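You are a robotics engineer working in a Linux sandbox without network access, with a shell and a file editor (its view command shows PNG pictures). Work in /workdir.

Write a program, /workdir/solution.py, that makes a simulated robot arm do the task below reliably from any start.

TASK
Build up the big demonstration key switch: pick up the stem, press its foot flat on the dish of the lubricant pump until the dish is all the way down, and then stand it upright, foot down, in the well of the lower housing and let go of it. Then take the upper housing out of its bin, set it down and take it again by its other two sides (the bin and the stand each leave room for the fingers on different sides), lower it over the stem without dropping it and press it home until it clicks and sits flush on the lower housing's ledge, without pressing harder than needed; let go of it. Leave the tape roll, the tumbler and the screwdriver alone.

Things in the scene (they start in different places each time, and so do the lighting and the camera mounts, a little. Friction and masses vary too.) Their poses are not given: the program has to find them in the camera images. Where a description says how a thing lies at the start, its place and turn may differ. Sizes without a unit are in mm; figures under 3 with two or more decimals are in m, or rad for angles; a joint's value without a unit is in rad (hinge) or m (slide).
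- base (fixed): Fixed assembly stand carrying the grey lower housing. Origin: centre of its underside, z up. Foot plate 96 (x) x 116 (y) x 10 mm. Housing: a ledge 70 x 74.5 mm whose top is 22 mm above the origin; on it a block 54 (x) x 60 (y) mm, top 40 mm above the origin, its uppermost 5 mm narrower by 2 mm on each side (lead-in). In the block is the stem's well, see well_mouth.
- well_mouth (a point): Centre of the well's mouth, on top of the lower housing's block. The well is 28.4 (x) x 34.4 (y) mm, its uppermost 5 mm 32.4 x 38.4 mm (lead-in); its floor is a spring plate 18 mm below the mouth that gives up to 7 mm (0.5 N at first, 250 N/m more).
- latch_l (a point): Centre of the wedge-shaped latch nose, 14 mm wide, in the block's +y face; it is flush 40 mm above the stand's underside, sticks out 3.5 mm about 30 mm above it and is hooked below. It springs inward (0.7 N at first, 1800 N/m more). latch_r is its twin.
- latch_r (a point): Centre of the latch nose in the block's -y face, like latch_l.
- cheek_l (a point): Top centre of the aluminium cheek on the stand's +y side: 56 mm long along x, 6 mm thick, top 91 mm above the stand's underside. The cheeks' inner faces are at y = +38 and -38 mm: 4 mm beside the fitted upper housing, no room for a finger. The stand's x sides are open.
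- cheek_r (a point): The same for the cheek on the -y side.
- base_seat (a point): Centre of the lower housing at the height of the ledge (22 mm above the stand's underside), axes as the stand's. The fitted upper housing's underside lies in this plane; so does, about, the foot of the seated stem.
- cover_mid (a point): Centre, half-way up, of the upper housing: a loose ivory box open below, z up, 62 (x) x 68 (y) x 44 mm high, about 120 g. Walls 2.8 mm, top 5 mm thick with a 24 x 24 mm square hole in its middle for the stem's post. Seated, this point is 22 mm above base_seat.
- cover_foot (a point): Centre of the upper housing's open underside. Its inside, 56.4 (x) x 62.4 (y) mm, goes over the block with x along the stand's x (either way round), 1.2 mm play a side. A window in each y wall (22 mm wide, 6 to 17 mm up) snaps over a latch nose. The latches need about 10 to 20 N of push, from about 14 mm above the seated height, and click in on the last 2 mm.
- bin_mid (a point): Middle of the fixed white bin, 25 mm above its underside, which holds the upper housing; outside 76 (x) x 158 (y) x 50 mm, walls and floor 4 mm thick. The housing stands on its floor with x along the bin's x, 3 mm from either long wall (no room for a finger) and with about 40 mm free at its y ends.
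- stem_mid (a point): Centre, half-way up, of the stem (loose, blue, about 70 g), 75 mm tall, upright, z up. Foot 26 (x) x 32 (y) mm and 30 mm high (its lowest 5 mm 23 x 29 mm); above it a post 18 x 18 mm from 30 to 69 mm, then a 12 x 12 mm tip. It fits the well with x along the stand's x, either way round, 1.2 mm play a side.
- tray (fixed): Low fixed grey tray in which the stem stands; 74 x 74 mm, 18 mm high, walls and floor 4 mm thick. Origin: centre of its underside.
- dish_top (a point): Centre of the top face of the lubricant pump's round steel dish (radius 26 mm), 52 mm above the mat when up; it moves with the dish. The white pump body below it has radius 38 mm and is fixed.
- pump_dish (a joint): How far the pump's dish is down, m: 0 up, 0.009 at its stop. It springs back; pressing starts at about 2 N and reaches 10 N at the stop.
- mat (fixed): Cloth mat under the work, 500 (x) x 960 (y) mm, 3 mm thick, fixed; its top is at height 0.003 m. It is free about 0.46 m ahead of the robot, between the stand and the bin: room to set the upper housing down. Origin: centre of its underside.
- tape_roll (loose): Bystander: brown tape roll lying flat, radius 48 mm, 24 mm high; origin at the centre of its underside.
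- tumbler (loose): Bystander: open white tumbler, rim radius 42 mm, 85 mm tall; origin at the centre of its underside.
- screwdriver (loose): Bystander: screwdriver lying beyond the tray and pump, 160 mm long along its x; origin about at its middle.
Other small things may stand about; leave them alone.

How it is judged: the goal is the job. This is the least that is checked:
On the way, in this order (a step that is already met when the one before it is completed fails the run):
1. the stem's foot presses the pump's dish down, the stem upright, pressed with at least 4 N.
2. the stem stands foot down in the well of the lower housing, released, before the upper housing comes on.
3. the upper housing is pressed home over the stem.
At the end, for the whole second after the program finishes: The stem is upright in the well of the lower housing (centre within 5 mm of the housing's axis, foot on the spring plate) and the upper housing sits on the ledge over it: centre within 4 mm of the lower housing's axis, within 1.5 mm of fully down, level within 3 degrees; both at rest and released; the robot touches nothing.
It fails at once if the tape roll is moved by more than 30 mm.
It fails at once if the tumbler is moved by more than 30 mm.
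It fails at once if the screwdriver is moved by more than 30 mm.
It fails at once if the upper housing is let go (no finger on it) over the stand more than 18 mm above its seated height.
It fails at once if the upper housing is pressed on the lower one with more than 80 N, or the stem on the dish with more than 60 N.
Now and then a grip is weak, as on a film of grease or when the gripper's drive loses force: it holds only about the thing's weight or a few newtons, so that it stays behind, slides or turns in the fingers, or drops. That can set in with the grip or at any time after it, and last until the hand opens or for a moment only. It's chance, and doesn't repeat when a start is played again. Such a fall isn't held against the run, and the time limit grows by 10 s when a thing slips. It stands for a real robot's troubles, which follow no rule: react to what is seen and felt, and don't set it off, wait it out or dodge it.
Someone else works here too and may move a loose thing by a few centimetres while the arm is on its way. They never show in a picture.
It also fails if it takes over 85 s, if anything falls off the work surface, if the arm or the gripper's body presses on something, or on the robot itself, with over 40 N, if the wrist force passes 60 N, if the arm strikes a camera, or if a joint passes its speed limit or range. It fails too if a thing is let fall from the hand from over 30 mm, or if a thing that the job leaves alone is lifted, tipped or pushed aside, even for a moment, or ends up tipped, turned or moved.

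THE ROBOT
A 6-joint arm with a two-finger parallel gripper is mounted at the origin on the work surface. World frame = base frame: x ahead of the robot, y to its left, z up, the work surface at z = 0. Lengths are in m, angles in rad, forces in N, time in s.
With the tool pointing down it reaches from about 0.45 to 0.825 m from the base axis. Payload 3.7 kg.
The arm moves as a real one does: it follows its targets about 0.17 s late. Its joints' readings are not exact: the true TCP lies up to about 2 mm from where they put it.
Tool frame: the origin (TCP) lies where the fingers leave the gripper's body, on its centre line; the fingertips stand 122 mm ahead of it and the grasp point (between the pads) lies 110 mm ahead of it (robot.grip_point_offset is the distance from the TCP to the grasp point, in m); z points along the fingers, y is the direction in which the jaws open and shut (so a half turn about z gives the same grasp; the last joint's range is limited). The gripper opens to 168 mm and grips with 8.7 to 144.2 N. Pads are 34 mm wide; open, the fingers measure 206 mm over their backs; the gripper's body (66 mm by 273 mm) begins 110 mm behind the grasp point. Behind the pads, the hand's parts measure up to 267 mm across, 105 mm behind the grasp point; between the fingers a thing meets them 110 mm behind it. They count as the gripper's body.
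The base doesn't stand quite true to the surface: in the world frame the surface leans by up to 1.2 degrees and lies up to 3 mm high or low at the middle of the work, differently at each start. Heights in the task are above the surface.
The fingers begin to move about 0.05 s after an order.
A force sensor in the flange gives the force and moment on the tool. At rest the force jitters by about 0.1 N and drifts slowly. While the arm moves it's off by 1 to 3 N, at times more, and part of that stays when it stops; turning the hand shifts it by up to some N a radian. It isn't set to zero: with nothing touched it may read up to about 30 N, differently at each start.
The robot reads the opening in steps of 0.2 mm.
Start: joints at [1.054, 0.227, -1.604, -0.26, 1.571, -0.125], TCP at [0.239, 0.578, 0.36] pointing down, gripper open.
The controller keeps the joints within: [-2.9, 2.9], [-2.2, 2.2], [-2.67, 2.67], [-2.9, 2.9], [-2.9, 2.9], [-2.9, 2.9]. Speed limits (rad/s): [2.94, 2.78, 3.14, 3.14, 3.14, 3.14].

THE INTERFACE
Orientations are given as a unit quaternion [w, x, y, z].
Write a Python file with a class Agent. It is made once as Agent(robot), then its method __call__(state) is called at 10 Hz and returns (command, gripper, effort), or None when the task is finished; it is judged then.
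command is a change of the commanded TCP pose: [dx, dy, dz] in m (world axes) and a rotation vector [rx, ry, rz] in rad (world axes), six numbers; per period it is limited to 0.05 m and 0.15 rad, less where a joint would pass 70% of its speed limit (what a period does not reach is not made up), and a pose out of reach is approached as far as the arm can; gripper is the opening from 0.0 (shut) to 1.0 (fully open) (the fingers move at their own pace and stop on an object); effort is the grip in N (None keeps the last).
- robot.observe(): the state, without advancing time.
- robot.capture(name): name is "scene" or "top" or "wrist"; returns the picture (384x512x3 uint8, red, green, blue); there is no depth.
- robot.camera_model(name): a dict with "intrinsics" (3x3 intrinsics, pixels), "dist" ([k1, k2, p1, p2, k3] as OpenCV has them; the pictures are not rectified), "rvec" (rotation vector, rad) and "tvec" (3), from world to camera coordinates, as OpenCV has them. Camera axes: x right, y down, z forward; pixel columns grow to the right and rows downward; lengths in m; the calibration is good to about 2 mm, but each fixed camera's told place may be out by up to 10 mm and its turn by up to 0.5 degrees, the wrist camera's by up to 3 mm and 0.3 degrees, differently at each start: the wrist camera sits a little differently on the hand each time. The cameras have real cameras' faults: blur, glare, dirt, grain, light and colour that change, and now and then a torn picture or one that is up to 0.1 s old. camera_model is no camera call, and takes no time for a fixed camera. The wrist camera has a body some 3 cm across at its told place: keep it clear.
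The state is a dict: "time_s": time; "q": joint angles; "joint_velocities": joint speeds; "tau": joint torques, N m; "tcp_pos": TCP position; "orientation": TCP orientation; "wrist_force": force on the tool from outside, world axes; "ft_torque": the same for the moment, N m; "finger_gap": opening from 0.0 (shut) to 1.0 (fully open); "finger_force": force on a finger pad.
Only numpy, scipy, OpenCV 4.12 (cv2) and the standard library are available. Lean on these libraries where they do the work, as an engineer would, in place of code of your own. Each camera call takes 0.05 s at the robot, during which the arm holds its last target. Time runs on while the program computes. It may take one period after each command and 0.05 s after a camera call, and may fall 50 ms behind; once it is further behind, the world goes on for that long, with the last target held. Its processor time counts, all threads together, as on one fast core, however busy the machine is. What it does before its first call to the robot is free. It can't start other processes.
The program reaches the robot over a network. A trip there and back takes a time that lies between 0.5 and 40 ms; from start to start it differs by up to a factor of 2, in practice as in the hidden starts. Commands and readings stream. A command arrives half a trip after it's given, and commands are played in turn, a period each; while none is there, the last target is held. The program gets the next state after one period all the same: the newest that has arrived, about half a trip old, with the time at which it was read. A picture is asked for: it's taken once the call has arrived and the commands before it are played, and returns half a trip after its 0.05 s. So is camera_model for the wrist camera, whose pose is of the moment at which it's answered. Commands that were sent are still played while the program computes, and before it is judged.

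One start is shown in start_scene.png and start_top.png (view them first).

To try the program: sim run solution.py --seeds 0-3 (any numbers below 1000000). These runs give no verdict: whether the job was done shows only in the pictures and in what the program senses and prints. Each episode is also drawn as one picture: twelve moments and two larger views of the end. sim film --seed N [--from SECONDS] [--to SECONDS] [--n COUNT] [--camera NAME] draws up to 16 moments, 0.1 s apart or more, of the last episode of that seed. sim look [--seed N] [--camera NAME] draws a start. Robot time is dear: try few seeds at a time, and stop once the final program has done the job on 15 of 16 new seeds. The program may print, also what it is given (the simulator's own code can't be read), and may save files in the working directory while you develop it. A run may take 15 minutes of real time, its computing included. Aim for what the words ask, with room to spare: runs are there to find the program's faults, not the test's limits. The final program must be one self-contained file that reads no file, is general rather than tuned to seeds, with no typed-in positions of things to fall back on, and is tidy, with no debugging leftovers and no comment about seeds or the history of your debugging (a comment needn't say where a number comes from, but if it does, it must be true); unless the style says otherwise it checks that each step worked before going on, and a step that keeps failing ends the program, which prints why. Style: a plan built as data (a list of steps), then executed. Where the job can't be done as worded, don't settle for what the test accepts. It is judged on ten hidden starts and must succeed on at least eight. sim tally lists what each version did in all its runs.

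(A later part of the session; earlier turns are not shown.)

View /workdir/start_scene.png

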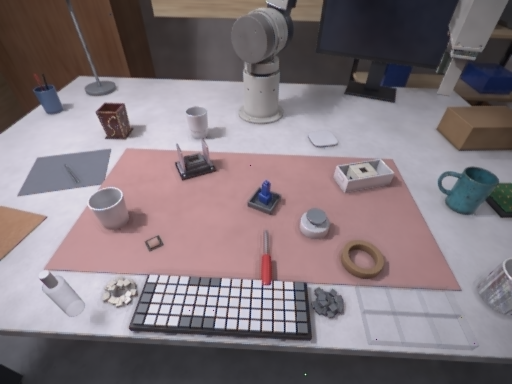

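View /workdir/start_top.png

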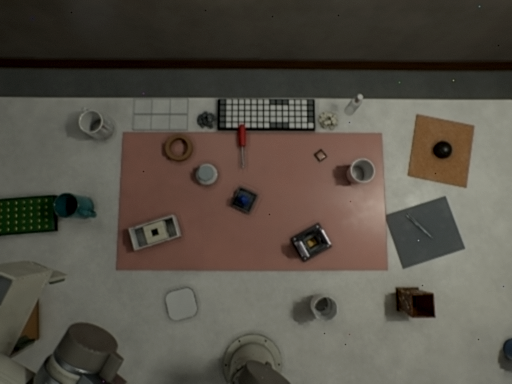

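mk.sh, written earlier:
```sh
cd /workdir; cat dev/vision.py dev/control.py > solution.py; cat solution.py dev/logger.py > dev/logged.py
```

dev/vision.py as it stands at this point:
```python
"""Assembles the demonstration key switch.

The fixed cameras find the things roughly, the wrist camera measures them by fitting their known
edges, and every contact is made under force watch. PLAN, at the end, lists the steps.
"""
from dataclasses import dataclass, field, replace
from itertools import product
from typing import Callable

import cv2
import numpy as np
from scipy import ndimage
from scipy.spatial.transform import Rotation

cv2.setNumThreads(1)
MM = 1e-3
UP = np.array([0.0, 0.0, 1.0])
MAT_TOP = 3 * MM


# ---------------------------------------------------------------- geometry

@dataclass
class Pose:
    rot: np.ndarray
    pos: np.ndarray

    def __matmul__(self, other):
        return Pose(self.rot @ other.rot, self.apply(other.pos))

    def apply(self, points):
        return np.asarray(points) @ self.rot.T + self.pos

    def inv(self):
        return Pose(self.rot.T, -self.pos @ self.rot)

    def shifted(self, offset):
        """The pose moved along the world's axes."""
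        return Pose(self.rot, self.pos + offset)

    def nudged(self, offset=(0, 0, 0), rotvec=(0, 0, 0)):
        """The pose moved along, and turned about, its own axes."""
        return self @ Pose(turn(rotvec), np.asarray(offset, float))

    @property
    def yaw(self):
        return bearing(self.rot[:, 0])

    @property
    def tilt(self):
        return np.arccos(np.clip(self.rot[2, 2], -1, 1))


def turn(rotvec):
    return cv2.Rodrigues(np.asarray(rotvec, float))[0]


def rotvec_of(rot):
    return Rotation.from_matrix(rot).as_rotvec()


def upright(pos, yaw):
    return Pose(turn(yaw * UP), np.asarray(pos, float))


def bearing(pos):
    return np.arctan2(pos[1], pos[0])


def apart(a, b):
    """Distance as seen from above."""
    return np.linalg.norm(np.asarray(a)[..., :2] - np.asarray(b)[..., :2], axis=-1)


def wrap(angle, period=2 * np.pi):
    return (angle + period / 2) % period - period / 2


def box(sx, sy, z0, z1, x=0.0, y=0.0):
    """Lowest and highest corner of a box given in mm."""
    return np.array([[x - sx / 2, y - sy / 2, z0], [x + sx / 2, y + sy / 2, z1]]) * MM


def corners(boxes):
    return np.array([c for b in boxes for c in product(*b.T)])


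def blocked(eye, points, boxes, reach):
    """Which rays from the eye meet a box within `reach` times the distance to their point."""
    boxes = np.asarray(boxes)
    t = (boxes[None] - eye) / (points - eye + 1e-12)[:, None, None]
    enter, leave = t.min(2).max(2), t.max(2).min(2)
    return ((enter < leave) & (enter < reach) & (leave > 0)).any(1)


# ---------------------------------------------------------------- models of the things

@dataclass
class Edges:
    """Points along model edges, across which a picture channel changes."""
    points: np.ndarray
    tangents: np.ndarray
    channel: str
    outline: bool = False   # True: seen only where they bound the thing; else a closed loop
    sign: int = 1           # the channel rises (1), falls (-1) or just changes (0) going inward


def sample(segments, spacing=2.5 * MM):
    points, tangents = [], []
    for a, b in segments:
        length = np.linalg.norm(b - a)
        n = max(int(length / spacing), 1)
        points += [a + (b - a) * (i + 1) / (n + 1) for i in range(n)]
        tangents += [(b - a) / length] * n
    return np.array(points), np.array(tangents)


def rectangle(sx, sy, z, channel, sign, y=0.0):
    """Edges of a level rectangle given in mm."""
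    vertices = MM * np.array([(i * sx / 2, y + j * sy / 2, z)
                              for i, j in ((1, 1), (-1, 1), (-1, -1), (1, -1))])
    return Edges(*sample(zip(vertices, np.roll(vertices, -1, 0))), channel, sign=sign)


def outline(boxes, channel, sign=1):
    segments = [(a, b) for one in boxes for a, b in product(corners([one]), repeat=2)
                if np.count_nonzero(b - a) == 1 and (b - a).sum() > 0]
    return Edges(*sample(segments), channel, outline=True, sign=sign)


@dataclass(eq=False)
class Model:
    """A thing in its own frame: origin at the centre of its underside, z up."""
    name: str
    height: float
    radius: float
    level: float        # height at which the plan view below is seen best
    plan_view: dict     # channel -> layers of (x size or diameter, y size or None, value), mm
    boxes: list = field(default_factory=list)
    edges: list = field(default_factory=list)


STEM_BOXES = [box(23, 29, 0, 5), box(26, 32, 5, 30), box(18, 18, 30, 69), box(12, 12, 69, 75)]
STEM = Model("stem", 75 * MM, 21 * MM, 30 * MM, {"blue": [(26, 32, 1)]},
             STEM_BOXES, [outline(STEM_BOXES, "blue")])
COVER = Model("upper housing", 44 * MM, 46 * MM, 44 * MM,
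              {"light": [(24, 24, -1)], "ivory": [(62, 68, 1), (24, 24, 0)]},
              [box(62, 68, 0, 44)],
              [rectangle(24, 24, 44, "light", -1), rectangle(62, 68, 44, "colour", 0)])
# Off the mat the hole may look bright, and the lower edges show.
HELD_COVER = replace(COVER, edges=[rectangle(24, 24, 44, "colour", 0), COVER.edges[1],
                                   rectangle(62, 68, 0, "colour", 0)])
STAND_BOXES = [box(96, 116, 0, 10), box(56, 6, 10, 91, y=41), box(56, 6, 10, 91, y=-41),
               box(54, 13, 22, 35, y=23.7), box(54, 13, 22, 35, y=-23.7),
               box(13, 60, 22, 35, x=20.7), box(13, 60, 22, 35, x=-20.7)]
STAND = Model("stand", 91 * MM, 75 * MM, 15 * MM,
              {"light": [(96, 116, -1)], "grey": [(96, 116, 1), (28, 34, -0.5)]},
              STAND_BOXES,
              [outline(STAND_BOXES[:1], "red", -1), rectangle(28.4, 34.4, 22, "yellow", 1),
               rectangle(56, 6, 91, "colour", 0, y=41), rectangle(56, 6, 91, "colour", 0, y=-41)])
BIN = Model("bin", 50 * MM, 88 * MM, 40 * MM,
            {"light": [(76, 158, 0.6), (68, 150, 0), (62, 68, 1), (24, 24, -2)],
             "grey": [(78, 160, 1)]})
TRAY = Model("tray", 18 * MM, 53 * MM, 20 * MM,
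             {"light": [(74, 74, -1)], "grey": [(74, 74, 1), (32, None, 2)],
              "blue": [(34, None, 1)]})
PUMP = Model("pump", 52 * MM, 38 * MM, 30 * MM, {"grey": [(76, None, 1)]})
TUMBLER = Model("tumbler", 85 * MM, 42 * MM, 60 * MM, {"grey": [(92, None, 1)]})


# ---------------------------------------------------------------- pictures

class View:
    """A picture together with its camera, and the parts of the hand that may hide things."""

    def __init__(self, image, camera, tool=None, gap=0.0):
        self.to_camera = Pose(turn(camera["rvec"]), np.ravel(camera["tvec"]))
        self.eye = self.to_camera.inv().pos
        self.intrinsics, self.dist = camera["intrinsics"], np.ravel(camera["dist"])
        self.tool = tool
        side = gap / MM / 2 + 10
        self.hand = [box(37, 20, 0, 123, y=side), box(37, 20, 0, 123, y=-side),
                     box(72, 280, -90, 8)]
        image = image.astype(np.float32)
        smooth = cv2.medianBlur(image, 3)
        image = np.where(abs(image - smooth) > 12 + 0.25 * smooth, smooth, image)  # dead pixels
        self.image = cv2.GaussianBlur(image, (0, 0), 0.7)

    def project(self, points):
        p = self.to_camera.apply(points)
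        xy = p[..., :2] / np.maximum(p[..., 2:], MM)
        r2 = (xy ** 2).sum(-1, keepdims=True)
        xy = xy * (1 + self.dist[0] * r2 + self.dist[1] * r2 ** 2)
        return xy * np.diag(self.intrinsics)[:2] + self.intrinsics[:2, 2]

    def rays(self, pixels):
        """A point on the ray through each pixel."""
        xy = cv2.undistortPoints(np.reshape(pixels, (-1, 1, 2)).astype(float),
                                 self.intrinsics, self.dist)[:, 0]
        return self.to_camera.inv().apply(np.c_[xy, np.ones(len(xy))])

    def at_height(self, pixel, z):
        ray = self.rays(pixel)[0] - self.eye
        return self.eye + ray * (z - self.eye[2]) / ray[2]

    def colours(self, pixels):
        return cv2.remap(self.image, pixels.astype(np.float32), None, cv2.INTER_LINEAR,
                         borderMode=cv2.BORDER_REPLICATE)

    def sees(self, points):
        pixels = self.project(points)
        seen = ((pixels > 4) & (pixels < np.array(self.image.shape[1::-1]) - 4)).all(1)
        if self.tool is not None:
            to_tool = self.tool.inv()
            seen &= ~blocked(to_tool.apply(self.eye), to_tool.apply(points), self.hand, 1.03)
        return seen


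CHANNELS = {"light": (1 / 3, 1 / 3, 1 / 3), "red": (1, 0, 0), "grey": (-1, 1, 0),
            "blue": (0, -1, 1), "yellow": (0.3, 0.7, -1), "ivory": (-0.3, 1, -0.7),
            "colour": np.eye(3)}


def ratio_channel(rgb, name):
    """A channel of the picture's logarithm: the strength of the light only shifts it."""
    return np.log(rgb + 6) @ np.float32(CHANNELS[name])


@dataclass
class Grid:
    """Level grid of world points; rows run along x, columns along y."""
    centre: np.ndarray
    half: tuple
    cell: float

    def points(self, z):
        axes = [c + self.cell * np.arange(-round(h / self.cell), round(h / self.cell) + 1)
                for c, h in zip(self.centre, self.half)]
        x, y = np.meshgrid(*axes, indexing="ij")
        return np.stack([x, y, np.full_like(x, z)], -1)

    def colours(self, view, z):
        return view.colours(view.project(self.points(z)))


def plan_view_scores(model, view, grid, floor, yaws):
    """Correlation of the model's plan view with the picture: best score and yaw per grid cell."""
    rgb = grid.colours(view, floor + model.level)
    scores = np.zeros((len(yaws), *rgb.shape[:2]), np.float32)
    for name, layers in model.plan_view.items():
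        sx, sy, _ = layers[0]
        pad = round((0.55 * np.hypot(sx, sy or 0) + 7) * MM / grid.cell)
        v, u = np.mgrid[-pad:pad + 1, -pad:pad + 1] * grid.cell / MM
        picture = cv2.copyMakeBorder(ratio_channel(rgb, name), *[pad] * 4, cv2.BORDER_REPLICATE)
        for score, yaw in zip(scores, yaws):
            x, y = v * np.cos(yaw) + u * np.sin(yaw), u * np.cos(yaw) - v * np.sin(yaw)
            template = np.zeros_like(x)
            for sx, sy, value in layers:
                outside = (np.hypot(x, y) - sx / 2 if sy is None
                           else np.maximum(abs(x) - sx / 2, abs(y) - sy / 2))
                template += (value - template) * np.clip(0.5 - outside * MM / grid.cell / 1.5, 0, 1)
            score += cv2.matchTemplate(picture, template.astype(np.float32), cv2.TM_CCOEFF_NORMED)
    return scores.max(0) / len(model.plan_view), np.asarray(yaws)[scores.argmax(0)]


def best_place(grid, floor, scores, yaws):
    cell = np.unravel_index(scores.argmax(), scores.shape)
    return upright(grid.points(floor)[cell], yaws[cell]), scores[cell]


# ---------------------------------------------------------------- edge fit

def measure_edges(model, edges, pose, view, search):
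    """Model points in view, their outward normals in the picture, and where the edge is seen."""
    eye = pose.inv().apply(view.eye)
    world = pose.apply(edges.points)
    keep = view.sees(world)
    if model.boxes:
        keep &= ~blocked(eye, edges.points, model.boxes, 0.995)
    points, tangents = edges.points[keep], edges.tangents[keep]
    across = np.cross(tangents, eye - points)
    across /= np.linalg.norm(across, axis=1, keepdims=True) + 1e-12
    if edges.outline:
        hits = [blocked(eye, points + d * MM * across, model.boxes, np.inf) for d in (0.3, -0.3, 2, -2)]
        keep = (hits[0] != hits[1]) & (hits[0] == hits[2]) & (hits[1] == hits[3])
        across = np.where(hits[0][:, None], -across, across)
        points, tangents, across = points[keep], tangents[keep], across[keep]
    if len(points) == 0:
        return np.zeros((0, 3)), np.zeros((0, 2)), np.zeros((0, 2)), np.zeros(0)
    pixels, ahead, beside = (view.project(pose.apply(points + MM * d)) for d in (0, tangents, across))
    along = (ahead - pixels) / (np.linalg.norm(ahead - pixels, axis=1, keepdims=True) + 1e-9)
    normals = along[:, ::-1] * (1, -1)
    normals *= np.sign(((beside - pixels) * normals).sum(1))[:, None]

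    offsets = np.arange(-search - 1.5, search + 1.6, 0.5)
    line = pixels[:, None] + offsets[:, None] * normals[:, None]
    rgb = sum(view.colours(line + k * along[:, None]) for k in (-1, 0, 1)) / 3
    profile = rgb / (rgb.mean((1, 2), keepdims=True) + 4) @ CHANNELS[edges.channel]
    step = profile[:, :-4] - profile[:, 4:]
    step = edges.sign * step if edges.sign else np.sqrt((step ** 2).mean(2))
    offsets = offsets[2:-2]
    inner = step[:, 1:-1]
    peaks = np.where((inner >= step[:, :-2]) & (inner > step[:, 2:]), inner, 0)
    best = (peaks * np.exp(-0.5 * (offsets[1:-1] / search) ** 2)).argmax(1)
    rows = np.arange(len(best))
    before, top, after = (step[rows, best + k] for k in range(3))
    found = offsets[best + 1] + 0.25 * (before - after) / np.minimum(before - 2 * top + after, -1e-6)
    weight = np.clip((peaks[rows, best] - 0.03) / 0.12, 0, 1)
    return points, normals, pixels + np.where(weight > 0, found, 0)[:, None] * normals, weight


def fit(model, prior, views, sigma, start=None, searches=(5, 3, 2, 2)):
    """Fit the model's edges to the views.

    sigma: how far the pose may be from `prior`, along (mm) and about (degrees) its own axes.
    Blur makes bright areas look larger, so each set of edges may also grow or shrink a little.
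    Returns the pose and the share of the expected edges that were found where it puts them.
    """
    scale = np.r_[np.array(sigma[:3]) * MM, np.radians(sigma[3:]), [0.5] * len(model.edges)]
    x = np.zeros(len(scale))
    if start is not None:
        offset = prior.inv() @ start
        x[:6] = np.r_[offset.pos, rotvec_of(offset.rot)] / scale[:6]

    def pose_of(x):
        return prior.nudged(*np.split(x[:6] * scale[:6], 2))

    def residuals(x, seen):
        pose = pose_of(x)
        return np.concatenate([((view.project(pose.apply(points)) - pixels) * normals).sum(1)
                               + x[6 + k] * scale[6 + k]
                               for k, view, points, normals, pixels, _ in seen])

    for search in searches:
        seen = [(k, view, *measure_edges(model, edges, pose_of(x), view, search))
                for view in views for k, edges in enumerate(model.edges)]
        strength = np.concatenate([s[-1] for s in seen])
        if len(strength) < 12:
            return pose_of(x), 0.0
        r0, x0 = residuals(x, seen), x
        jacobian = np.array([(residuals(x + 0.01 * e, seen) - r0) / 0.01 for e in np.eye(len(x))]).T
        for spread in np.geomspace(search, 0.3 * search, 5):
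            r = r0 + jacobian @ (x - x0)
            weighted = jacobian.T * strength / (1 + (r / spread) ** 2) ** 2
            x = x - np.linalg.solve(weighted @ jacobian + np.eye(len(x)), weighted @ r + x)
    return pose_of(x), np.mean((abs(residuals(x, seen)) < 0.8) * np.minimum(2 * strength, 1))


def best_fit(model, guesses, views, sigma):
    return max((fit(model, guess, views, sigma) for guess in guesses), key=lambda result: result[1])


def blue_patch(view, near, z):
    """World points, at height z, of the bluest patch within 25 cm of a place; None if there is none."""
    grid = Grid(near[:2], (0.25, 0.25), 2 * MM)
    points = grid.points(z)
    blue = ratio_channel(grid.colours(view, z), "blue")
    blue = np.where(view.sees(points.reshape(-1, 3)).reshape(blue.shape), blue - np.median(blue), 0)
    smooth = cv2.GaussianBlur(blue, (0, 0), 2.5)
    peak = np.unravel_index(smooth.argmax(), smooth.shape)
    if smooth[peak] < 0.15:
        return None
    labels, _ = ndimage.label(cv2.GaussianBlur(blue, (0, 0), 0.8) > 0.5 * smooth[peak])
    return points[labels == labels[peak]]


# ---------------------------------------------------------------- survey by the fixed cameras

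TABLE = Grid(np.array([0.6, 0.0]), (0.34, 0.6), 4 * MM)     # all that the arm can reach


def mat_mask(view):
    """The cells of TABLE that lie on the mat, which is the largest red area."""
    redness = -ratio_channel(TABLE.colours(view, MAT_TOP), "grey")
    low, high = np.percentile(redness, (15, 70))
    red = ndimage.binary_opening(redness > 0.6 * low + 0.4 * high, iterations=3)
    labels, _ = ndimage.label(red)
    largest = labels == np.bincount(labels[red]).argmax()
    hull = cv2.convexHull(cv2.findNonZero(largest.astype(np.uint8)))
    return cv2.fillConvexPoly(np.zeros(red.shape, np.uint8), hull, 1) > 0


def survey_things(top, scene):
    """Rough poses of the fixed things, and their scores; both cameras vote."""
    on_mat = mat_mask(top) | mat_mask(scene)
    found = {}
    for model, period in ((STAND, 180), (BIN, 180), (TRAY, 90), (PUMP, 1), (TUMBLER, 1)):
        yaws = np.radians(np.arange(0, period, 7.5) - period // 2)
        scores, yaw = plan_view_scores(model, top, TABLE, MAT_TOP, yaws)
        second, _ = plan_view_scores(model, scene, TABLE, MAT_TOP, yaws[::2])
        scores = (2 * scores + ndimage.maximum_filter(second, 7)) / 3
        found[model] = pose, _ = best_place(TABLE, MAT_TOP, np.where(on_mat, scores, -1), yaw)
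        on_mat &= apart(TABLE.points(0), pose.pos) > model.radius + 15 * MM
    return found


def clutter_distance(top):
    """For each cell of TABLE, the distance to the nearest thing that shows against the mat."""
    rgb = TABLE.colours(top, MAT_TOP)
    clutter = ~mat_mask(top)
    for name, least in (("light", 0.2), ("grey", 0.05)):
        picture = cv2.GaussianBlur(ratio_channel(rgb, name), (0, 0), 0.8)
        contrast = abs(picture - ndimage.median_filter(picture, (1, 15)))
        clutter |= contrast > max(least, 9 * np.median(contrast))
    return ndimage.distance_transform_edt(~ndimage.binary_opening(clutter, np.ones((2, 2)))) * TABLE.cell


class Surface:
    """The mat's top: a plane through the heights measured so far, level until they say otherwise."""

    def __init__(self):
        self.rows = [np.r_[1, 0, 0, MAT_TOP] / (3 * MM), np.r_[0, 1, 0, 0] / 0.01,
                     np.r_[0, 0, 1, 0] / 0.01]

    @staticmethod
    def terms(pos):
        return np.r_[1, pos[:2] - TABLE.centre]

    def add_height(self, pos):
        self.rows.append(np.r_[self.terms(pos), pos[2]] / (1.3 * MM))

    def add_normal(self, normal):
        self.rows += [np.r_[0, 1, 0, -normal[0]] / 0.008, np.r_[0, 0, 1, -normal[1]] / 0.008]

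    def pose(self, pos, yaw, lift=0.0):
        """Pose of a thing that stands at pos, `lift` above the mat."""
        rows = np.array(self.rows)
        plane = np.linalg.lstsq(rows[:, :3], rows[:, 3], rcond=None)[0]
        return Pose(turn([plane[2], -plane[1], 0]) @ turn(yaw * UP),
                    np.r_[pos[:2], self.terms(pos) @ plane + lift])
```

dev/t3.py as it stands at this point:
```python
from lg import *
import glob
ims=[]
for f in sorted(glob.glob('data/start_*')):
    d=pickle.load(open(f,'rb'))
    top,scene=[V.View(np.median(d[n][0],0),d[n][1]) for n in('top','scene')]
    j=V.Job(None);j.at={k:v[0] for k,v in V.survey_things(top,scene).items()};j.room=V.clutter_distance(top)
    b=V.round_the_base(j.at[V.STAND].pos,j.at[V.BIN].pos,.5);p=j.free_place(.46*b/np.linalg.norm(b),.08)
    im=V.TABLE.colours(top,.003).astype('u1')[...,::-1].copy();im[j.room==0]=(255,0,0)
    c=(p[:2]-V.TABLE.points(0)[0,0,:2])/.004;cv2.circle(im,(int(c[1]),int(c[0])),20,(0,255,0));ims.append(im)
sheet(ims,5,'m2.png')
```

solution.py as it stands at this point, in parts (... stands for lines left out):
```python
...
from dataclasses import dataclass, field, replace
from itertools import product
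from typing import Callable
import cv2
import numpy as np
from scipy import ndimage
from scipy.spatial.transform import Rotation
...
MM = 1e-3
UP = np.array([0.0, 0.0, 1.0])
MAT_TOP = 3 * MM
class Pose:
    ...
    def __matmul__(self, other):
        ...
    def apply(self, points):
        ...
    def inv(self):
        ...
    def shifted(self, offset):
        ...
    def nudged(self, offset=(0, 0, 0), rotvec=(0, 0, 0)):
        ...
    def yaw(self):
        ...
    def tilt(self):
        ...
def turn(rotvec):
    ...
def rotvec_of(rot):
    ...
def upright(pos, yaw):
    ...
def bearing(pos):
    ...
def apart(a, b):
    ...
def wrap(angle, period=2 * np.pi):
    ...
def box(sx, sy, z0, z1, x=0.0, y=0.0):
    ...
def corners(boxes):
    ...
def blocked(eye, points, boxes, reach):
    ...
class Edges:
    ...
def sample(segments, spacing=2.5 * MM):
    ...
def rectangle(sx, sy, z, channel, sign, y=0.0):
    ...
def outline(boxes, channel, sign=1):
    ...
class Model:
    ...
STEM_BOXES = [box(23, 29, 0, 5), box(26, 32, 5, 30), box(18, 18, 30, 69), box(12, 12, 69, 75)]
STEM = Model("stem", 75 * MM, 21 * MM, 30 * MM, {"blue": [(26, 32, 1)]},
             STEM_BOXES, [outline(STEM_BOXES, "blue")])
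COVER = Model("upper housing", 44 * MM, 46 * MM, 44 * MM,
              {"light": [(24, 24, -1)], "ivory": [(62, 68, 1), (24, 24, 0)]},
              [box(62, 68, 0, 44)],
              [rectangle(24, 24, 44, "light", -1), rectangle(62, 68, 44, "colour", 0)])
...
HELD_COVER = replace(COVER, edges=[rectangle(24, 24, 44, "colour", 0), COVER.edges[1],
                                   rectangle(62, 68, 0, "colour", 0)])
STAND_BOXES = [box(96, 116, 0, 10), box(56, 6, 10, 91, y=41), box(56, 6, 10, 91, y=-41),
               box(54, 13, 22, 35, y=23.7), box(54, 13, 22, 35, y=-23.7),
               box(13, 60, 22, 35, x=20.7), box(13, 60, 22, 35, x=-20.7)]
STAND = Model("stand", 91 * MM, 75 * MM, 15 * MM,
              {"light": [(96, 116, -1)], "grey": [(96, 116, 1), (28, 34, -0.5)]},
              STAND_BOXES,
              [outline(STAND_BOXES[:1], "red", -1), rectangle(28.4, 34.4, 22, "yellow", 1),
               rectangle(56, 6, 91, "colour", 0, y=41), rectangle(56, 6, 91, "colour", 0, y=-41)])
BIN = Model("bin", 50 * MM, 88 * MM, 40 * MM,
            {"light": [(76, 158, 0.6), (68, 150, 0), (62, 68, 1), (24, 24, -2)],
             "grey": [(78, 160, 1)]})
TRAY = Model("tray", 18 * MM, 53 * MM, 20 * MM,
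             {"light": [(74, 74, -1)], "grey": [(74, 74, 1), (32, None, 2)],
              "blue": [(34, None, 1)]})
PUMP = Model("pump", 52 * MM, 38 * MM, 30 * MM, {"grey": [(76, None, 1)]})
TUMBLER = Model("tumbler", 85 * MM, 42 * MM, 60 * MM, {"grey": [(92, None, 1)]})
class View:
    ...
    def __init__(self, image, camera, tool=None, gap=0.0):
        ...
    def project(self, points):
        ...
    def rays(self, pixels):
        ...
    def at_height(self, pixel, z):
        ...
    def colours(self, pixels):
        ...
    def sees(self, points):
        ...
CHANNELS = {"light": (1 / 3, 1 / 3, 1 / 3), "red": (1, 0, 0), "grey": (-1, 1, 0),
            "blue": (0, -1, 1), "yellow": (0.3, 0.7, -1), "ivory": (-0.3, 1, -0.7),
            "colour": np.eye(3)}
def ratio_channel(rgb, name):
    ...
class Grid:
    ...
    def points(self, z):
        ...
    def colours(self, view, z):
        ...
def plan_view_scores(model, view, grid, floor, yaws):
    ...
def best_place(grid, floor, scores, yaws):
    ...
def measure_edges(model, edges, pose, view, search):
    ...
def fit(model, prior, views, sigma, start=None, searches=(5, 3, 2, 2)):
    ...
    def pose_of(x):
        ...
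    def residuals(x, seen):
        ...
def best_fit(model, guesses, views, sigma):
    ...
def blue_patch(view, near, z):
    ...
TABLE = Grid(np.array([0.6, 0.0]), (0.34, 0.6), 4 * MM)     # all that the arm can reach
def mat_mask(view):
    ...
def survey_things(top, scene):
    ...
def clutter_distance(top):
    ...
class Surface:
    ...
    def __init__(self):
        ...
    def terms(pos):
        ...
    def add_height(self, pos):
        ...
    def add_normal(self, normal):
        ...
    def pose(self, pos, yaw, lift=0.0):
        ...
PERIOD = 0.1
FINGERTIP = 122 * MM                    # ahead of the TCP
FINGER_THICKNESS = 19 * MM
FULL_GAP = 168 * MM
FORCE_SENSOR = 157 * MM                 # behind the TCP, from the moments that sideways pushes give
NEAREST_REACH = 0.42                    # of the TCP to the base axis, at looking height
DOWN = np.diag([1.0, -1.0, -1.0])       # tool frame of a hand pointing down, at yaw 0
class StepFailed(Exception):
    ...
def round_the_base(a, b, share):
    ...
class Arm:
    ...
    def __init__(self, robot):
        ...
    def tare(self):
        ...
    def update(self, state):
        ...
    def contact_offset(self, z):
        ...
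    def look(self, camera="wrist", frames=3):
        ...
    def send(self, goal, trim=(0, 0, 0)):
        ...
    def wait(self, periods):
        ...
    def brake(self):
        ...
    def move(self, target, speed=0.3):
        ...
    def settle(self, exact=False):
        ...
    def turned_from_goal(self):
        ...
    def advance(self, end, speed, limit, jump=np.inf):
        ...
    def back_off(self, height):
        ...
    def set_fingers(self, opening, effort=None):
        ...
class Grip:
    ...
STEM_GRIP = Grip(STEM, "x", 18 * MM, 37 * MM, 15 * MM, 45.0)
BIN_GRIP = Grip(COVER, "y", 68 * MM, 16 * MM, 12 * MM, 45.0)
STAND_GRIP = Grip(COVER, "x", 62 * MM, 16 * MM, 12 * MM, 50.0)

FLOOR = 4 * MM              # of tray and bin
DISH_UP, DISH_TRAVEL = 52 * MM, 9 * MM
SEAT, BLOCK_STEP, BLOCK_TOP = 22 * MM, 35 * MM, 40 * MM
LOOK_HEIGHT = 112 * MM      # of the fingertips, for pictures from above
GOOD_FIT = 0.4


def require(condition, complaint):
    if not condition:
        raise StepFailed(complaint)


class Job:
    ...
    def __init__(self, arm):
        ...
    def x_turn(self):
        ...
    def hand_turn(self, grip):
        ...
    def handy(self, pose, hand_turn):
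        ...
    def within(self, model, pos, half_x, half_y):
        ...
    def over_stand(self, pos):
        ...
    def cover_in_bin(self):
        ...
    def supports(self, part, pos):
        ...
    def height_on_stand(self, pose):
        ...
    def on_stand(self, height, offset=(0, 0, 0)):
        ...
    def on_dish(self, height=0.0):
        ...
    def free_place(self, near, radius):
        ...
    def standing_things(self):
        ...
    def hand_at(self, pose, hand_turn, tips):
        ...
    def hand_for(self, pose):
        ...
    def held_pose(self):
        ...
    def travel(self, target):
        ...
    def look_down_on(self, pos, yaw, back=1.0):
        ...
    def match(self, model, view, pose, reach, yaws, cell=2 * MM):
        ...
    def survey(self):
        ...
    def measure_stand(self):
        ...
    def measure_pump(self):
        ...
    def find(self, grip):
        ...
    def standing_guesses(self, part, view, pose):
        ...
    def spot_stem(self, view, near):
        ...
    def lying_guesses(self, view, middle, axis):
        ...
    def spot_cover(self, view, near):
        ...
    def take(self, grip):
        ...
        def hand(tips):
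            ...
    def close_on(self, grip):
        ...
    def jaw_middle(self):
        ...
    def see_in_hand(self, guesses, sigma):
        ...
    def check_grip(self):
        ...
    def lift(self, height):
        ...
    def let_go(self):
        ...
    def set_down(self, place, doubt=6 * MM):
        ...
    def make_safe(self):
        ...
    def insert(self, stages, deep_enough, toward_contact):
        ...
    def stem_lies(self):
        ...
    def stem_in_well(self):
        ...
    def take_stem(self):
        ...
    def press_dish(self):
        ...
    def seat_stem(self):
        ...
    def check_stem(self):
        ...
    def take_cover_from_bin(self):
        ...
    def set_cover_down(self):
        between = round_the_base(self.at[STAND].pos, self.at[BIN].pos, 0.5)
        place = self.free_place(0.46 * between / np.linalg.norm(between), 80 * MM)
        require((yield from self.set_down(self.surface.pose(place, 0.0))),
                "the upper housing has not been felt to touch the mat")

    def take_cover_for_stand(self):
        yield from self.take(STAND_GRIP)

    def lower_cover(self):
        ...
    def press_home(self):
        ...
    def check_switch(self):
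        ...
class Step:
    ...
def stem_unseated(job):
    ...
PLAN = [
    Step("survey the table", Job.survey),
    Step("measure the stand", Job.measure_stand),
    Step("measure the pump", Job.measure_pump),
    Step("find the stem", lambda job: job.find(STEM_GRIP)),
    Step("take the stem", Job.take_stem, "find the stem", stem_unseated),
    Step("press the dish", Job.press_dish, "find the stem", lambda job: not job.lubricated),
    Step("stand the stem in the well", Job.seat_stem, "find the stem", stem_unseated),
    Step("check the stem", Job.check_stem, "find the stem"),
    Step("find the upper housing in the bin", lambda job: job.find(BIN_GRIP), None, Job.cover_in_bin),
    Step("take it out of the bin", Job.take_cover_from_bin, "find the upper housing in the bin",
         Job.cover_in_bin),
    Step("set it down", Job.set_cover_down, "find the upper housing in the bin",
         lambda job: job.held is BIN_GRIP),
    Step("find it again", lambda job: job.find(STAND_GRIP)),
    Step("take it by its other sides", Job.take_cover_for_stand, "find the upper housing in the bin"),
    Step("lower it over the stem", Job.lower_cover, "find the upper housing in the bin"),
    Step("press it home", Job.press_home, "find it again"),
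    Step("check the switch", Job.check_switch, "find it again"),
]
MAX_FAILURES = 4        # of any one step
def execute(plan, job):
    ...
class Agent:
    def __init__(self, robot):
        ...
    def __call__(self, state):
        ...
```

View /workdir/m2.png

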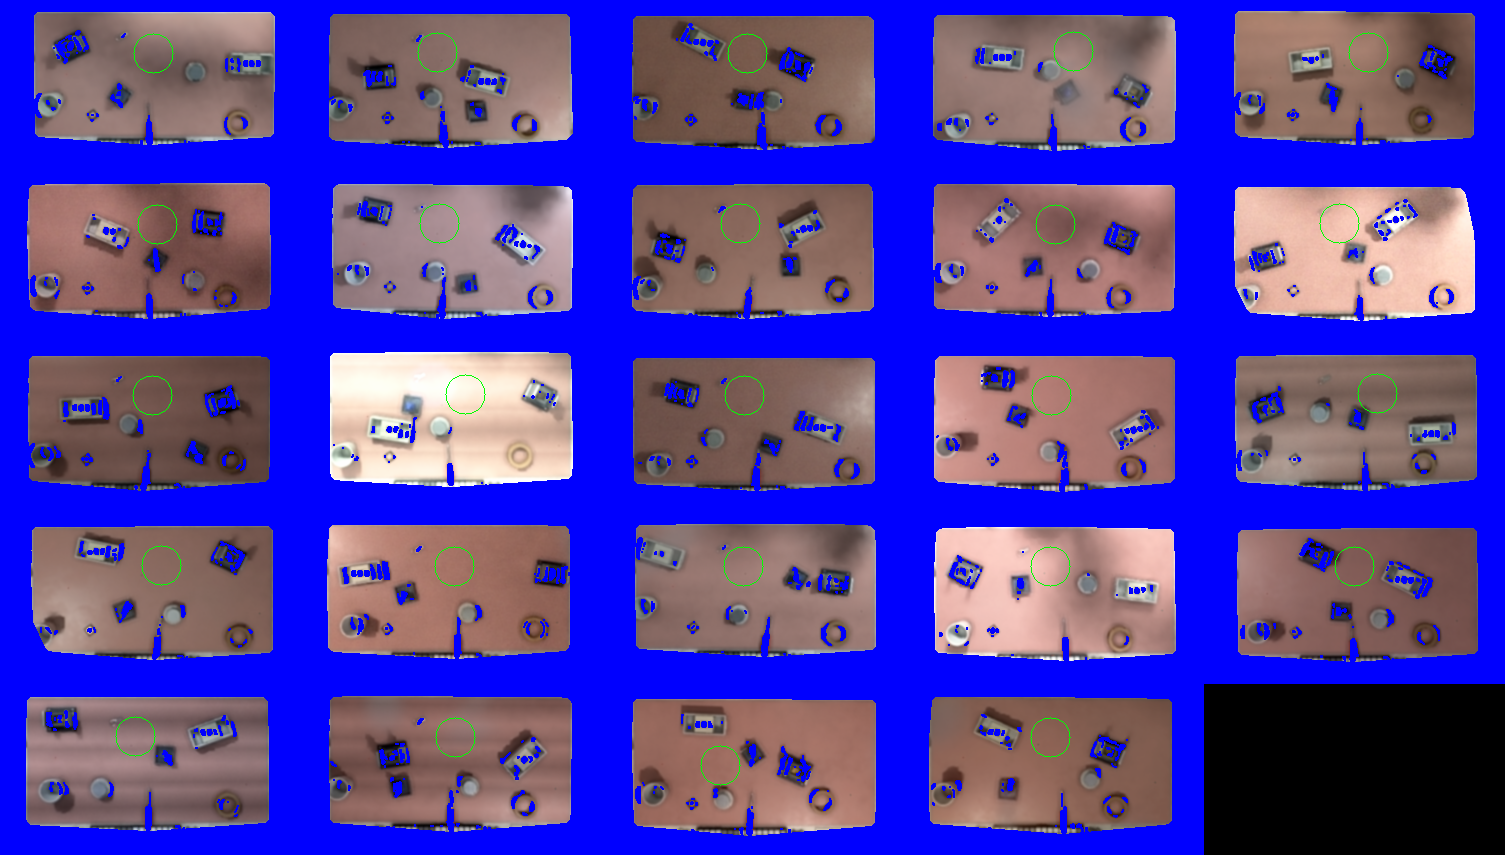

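```bash
cd /workdir; python3 - <<'E'
s=open('dev/vision.py').read()
s=s.replace('(("light", 0.2), ("grey", 0.05))','(("light", 0.15), ("grey", 0.03))').replace("9 * np.median(contrast)","7 * np.median(contrast)")
open('dev/vision.py','w').write(s)
s=open('dev/control.py').read()
s=s.replace('''        between = round_the_base(self.at[STAND].pos, self.at[BIN].pos, 0.5)
        place = self.free_place(0.46 * between / np.linalg.norm(between), 80 * MM)
''','''        place = self.free_place(SPARE_ROOM, 72 * MM)
''')
s=s.replace("GOOD_FIT = 0.4\n","SPARE_ROOM = (0.46, 0.0)    # about where the task says the mat is free; the picture decides\nGOOD_FIT = 0.4\n")
s=s.replace('''        yield from self.take(STAND_GRIP)
''','''        require(not self.cover_in_bin(), "the upper housing is still in the bin")
        yield from self.take(STAND_GRIP)
''')
open('dev/control.py','w').write(s)
s=open('dev/t3.py').read()
s=s.replace(".46*b/np.linalg.norm(b),.08","V.SPARE_ROOM,.072");open('dev/t3.py','w').write(s)
E
sh dev/mk.sh; python3 dev/t3.py; sim run dev/logged.py --seeds 4-6
```

View /workdir/m2.png

```text
seed 4: stopped at 0.00 s: the program stopped with an error, or used up its computing time (0.0 s)
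  peaks (forces smoothed over 0.04 s; joint_speed as a share of its limit): {'wrist_N': 0.0, 'joint_speed': 0.0}
  printed:
    Traceback (most recent call last):
      File "/workdir/dev/logged.py", line 1177, in __call__
        _w('ticks',(st,s.arm.goal.pos.copy(),s.arm.force_zero,out))
                                             ^^^^^^^^^^^^^^^^
    AttributeError: 'Arm' object has no attribute 'force_zero'
    LOG /workdir/data/run_14629866536.pkl
seed 5: stopped at 0.00 s: the program stopped with an error, or used up its computing time (0.0 s)
  peaks (forces smoothed over 0.04 s; joint_speed as a share of its limit): {'wrist_N': 0.0, 'joint_speed': 0.0}
  printed:
    Traceback (most recent call last):
      File "/workdir/dev/logged.py", line 1177, in __call__
        _w('ticks',(st,s.arm.goal.pos.copy(),s.arm.force_zero,out))
                                             ^^^^^^^^^^^^^^^^
    AttributeError: 'Arm' object has no attribute 'force_zero'
    LOG /workdir/data/run_14629728789.pkl
seed 6: stopped at 0.00 s: the program stopped with an error, or used up its computing time (0.0 s)
  peaks (forces smoothed over 0.04 s; joint_speed as a share of its limit): {'wrist_N': 0.0, 'joint_speed': 0.0}
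  printed:
    Traceback (most recent call last):
      File "/workdir/dev/logged.py", line 1177, in __call__
        _w('ticks',(st,s.arm.goal.pos.copy(),s.arm.force_zero,out))
                                             ^^^^^^^^^^^^^^^^
    AttributeError: 'Arm' object has no attribute 'force_zero'
    LOG /workdir/data/run_14629794675.pkl
3 run
```

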